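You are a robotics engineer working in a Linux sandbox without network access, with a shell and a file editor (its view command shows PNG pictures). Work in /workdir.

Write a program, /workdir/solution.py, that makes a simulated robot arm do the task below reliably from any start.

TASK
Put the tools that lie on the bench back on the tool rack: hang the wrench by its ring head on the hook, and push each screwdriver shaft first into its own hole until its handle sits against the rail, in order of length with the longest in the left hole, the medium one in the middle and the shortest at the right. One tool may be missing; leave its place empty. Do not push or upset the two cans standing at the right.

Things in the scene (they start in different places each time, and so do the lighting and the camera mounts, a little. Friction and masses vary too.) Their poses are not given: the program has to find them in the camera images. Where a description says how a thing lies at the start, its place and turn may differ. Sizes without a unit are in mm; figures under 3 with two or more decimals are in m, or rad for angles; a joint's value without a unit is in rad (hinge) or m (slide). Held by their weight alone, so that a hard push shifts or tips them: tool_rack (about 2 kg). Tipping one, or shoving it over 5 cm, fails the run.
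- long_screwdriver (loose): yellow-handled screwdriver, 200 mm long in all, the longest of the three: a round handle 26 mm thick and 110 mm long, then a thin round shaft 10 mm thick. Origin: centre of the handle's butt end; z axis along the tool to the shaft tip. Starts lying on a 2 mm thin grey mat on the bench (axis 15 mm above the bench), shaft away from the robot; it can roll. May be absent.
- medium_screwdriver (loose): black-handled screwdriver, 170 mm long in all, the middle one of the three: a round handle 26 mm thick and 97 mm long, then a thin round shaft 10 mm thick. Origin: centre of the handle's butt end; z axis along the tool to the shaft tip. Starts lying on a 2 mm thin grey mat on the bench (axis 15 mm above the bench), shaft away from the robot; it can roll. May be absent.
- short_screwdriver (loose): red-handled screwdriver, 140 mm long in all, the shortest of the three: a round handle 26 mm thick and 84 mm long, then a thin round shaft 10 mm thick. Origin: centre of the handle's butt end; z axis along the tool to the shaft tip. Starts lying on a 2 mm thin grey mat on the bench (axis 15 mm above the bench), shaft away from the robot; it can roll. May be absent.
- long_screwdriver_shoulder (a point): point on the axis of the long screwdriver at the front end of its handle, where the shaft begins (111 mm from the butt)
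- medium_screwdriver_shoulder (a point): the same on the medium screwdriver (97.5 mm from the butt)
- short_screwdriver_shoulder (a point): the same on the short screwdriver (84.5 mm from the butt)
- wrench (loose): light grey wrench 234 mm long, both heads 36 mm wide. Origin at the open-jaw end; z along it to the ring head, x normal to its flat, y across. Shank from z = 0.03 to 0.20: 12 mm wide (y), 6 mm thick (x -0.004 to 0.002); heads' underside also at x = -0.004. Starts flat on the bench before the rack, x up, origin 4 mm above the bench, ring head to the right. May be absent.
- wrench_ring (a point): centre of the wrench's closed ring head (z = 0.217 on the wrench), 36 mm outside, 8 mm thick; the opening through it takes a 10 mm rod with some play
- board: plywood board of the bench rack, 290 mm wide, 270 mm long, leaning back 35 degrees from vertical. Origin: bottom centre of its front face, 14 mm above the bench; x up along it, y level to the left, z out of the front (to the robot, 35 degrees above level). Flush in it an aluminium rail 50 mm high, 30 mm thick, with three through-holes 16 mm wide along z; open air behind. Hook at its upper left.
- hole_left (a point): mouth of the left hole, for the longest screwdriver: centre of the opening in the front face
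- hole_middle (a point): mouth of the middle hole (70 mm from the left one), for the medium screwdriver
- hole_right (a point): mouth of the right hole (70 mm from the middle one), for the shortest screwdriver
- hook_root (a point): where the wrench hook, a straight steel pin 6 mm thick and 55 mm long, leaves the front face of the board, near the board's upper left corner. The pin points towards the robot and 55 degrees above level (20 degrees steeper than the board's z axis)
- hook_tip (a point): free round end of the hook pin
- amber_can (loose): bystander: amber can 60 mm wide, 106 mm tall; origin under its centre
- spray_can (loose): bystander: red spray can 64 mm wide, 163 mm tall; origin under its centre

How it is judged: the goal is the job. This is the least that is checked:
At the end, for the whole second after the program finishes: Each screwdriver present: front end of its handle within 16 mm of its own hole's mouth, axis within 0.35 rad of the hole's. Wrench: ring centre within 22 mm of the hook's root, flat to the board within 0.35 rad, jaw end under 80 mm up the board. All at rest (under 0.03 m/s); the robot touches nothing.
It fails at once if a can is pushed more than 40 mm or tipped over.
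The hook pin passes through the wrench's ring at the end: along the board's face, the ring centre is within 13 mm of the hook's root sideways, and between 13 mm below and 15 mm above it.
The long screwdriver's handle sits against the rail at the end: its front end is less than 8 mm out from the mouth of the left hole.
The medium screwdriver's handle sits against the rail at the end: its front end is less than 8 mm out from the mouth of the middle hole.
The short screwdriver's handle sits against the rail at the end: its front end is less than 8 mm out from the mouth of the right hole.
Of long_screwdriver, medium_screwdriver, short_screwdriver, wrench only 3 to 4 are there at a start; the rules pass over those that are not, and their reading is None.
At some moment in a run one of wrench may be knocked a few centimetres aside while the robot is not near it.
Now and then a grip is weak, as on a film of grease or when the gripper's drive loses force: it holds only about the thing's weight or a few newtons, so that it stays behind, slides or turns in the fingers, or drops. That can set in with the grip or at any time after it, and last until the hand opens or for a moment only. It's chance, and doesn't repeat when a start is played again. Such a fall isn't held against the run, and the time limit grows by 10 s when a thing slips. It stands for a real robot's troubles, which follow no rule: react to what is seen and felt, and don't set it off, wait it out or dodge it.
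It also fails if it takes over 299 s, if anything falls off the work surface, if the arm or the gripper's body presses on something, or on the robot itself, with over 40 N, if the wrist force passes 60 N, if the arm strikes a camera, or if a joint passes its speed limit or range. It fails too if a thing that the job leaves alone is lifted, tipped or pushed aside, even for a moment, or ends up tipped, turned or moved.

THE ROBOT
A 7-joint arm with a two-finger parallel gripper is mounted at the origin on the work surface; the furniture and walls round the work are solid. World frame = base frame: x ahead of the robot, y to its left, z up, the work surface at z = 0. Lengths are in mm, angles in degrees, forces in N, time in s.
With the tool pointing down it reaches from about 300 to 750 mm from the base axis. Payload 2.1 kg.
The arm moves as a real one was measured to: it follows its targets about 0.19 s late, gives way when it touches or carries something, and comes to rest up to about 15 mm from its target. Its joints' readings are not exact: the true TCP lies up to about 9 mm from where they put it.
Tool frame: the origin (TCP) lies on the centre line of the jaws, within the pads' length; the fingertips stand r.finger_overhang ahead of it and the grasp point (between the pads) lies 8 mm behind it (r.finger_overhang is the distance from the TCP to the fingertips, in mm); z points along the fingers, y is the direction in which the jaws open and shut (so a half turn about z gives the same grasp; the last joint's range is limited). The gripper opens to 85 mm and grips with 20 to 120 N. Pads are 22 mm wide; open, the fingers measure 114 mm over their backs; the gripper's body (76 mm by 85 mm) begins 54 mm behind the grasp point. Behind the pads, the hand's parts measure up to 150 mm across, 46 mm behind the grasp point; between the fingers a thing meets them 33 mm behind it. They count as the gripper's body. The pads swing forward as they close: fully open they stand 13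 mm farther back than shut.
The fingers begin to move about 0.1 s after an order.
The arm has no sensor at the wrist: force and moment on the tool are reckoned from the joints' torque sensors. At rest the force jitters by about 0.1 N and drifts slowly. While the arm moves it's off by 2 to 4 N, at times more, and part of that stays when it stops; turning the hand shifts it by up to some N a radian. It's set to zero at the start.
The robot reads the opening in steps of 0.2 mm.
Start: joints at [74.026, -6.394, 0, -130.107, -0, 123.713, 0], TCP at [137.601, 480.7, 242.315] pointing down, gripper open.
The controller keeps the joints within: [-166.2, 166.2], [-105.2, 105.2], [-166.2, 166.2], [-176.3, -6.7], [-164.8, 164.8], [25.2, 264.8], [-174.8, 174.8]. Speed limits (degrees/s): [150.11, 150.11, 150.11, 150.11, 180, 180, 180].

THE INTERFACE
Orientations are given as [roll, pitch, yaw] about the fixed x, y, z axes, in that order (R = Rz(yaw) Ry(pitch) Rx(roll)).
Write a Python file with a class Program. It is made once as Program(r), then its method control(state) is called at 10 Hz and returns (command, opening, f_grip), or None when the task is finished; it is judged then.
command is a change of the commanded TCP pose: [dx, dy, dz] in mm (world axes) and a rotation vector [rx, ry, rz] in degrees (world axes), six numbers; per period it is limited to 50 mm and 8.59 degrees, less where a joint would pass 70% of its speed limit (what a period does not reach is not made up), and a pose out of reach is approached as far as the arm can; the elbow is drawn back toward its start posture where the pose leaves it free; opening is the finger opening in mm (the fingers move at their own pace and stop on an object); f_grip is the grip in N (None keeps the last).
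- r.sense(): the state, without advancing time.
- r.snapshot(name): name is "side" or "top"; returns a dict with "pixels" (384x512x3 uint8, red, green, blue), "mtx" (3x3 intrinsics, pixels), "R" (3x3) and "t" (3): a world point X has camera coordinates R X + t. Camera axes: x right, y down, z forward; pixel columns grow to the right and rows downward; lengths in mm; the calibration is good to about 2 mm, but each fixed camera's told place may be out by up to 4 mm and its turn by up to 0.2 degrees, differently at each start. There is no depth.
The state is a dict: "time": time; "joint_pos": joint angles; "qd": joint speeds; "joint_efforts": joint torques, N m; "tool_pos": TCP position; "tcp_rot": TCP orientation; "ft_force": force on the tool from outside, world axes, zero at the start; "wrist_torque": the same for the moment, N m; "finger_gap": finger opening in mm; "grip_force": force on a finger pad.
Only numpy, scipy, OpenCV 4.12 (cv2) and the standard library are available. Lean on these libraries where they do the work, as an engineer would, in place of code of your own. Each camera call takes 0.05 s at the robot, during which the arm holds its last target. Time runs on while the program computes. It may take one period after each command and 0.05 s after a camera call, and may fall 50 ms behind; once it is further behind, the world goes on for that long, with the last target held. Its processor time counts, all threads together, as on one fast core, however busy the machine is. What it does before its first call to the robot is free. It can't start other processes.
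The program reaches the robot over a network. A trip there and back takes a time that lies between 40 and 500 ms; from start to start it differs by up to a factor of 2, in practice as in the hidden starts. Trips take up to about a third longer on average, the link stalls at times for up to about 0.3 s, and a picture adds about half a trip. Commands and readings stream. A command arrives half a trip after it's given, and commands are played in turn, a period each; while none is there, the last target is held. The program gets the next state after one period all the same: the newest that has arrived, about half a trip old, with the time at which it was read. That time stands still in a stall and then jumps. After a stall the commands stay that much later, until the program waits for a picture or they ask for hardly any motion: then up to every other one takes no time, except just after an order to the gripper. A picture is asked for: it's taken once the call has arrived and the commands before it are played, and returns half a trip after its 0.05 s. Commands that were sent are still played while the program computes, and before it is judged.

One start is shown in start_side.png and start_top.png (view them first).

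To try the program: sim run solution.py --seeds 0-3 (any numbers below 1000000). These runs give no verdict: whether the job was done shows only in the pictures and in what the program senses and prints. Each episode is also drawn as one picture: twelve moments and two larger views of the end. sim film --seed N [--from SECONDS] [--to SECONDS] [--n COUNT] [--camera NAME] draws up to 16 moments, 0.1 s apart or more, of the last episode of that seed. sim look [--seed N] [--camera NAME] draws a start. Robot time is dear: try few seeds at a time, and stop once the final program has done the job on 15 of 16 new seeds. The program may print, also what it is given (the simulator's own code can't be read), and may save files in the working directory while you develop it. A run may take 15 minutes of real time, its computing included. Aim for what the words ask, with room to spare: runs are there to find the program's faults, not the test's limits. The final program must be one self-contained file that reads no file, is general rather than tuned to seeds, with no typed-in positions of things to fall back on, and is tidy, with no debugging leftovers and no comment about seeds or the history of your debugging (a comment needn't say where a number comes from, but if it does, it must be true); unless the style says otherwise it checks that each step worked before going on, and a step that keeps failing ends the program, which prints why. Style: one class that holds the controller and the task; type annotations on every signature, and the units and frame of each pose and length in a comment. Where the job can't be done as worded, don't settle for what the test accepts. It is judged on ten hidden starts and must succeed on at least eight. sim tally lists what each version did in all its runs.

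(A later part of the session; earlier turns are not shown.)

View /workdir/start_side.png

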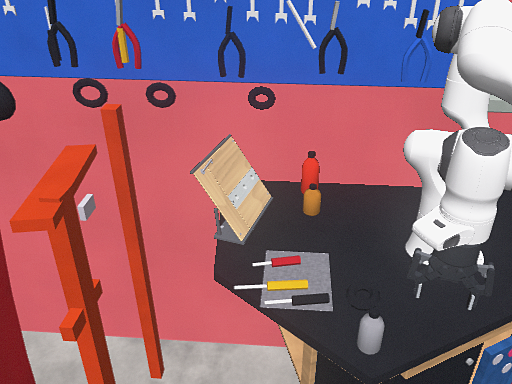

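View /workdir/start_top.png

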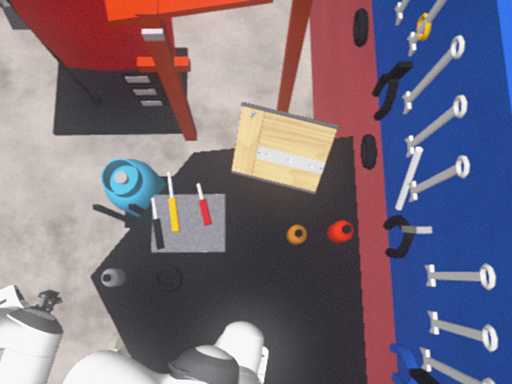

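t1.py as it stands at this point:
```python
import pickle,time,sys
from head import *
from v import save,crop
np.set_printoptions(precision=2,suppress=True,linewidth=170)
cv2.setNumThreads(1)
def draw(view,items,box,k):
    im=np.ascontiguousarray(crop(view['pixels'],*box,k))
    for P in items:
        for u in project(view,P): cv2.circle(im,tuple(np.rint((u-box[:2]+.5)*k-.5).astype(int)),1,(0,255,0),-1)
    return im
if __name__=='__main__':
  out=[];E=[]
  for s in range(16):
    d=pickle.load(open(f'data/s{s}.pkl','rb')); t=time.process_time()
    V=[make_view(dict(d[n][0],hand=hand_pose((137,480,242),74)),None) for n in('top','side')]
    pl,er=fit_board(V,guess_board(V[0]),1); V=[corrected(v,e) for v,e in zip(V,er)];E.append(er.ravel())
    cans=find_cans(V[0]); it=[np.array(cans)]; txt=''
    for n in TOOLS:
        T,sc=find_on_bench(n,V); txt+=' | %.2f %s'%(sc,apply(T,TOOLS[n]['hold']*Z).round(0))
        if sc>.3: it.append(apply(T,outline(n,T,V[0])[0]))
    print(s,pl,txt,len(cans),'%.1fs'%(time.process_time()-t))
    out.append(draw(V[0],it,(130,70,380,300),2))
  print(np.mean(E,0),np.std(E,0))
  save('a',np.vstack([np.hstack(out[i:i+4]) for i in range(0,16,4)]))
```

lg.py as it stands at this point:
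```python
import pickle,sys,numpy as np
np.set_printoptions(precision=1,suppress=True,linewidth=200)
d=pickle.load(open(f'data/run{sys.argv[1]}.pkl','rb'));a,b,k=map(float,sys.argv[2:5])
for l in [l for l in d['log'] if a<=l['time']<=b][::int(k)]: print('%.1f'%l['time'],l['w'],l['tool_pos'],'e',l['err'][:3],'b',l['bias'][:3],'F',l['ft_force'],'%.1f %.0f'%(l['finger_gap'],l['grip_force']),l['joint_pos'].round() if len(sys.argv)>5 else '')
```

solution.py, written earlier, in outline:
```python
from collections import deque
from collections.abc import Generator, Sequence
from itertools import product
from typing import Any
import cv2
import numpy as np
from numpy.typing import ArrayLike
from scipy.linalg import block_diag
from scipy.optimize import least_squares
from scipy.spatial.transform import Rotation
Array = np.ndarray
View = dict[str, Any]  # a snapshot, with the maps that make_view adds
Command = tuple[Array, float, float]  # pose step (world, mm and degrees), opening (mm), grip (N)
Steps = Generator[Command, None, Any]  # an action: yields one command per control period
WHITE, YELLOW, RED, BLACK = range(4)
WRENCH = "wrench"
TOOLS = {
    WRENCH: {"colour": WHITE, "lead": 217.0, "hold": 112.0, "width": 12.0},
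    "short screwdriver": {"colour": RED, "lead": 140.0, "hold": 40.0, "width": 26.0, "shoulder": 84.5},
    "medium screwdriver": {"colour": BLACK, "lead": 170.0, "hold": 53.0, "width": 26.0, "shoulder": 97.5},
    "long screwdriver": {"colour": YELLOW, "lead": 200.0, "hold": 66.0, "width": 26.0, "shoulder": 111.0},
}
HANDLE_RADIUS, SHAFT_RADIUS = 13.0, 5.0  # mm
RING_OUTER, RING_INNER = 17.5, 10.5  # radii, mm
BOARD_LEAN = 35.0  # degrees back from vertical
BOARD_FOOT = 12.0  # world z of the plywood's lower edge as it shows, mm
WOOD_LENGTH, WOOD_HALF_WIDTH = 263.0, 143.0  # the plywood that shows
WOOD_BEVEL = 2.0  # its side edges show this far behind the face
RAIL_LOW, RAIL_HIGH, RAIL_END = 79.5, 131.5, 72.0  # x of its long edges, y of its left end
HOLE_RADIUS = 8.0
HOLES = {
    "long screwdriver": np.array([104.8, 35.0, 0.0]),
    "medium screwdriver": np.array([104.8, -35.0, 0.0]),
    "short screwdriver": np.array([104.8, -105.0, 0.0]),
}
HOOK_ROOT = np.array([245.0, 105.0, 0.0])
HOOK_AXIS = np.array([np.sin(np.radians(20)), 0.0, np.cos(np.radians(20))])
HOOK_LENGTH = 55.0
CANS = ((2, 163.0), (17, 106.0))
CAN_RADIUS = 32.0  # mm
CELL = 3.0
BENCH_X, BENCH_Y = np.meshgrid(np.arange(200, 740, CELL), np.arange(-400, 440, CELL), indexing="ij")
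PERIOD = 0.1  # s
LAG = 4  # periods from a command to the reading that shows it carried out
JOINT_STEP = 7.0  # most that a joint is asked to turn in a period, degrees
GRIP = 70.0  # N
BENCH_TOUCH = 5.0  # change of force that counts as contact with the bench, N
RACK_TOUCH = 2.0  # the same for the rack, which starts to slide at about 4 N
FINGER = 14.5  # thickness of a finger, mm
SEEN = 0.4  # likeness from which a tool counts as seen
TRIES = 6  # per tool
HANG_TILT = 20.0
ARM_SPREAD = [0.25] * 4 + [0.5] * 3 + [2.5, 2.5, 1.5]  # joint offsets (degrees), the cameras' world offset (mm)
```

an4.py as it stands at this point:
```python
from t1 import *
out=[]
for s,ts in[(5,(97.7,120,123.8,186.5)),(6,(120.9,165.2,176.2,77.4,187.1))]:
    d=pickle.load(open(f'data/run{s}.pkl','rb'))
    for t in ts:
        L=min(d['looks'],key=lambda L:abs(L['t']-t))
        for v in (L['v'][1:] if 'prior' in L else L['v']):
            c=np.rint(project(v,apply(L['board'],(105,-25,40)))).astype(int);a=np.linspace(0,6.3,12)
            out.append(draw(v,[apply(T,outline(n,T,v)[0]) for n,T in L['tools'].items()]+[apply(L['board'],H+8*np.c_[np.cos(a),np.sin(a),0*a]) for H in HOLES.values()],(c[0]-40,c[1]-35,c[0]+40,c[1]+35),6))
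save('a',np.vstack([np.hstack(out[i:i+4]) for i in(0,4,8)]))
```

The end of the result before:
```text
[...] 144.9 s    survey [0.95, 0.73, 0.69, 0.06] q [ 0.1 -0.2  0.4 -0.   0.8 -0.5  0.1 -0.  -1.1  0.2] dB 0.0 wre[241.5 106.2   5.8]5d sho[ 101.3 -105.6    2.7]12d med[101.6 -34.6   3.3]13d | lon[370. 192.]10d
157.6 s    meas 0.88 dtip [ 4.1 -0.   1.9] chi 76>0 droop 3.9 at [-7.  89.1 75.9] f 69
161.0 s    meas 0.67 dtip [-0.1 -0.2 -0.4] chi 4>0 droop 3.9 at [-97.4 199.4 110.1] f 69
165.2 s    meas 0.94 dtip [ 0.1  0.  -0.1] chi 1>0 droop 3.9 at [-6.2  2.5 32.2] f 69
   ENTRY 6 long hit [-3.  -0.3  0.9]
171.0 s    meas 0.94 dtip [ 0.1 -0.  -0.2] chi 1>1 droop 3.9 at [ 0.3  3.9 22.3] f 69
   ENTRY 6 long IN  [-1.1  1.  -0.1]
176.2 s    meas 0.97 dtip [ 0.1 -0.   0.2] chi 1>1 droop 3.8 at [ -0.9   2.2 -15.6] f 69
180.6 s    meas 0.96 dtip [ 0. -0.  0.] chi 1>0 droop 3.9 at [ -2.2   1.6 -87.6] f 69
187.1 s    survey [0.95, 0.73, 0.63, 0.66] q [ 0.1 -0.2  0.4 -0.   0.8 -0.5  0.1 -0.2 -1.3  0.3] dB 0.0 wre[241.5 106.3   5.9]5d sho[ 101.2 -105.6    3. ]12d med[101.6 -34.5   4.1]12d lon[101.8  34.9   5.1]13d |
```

```bash
cd /workdir; sed -i 's/104\.8, /105.8, /' head.py; cat head.py tail.py > solution.py; cat > an5.py <<'E'
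from t1 import *
from solution import *
out=[[],[]]
for s in(5,6):
    d=pickle.load(open(f'data/run{s}.pkl','rb'));n='long screwdriver'
    for L in d['looks'][-5:]:
        V=[make_view(dict(v,board=L['board']),e) for v,e in zip(L['v'],d['empty'])]
        T,sc=find_on_rack(n,V,L['board']);print(sc,apply(np.linalg.inv(L['board'])@T,111*Z))
    for k,v in enumerate(V):
        c=np.rint(project(v,apply(T,60*Z))).astype(int);out[k].append(draw(v,[apply(T,outline(n,T,v)[0]),apply(L['board'],list(HOLES.values()))],(c[0]-32,c[1]-22,c[0]+32,c[1]+22),11))
save('a',np.vstack([np.hstack(o) for o in out]))
E
python3 an5.py; python3 lg.py 5 179 183 2
```

View /workdir/pics/a.png

```text
0.7119461309414611 [103.12  35.28   9.17]
0.6940636085369282 [103.08  35.23   9.29]
0.7051606237872659 [103.09  35.37   9.22]
0.7072422210309527 [103.09  35.22   9.33]
0.6945618107219191 [103.1   35.29   9.28]
0.8497233252119512 [101.83  34.74   5.18]
0.8437757331444332 [101.82  34.73   5.08]
0.8404093540715631 [101.99  34.89   5.25]
0.8409675018035416 [101.8   34.78   5.17]
0.8452321641124866 [101.83  34.75   5.2 ]
179.0 insert/push [ 607.1 -100.8  123. ] e [0.1 0.1 0.1] b [ 1.6 -2.2  3.2] F [ 4.2 -1.8 -1. ] 23.4 70 
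179.2 insert/push [ 608.8 -101.3  122. ] e [ 0.  0. -0.] b [ 1.6 -2.2  3.2] F [ 3.4 -1.9 -1.1] 23.4 70 
179.4 insert/push [ 608.9 -101.4  122.1] e [ 0.3 -0.1  0.4] b [ 1.8 -2.2  3.4] F [ 2.6 -1.7 -0.7] 23.4 70 
179.6 insert/push [ 609.  -101.5  122.3] e [ 0.5 -0.2  0.8] b [ 2.1 -2.3  3.8] F [ 1.4 -1.2  0.3] 23.4 70 
179.8 insert/measure_held/come_to_rest [ 609.2 -101.5  122.4] e [ 4.9 -1.8 -1.9] b [ 2.2 -2.4  4.2] F [ 0.4 -0.6  0.7] 23.4 70 
180.0 insert/measure_held/come_to_rest [ 609.3 -101.6  122.6] e [ 7.1 -2.6 -2.9] b [ 2.2 -2.4  4.2] F [-0.5 -0.5  1.3] 23.4 70 
180.6 insert/release/wait [ 609.3 -101.6  122.6] e [-0.4 -0.5 -0.3] b [ 2.2 -2.4  4.2] F [-0.5 -0.9  1. ] 23.4 70 
180.8 insert/release/wait [ 609.3 -101.6  122.6] e [-0.4 -0.5 -0.3] b [ 2.2 -2.4  4.2] F [-0.5 -1.   1. ] 23.4 70 
181.0 insert/release/wait [ 609.4 -101.7  122.7] e [-0.6 -0.4 -0.4] b [ 2.2 -2.4  4.2] F [ 3.5 -2.6 -0.1] 39.1 0 
181.2 insert/release/wait [ 609.4 -102.   122.7] e [-0.5 -0.1 -0.4] b [ 2.2 -2.4  4.2] F [ 3.6 -2.6 -0.4] 48.0 0 
181.4 insert/release/wait [ 609.4 -102.1  122.7] e [-0.5 -0.  -0.4] b [ 2.2 -2.4  4.2] F [ 3.7 -2.9 -0.5] 48.0 0 
181.6 insert/move [ 609.4 -102.1  122.7] e [-0.5  0.  -0.4] b [ 1.9 -2.1  3.6] F [ 3.8 -2.8 -0.4] 48.0 0 
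181.8 insert/move [ 609.7 -102.1  122.9] e [-0.8  0.  -0.6] b [ 1.4 -1.5  2.6] F [ 3.5 -3.  -0.4] 48.0 0 
182.0 insert/move [ 614.4 -102.8  128. ] e [-4.3  0.2  3.2] b [ 0.9 -1.   1.8] F [ 3.9 -2.3 -1.5] 48.0 0 
182.2 insert/move [ 618.3 -103.6  145.7] e [-5.3 -0.1  5.8] b [ 0.7 -0.8  1.4] F [ 3.6 -2.1 -0.1] 48.0 0 
182.4 park/move [ 620.8 -104.4  168.1] e [-4.6 -0.4  5.4] b [ 0.7 -0.7  1.3] F [ 3.2 -2.7 -0.5] 48.0 0 
182.6 park/move [ 622.8 -105.3  182.4] e [-4.5 -0.2  5.1] b [ 0.5 -0.6  1. ] F [ 4.5 -1.6 -1.3] 48.0 0 
182.8 park/move [ 622.3 -105.3  189.7] e [-3.9 -0.3  4.2] b [ 0.4 -0.5  0.8] F [ 3.2 -2.8 -1.6] 48.0 0 
182.8 park/move [ 622.3 -105.3  189.7] e [-3.9 -0.3 17.5] b [ 0.3 -0.3  0.6] F [ 3.2 -2.8 -1.6] 48.0 0
```

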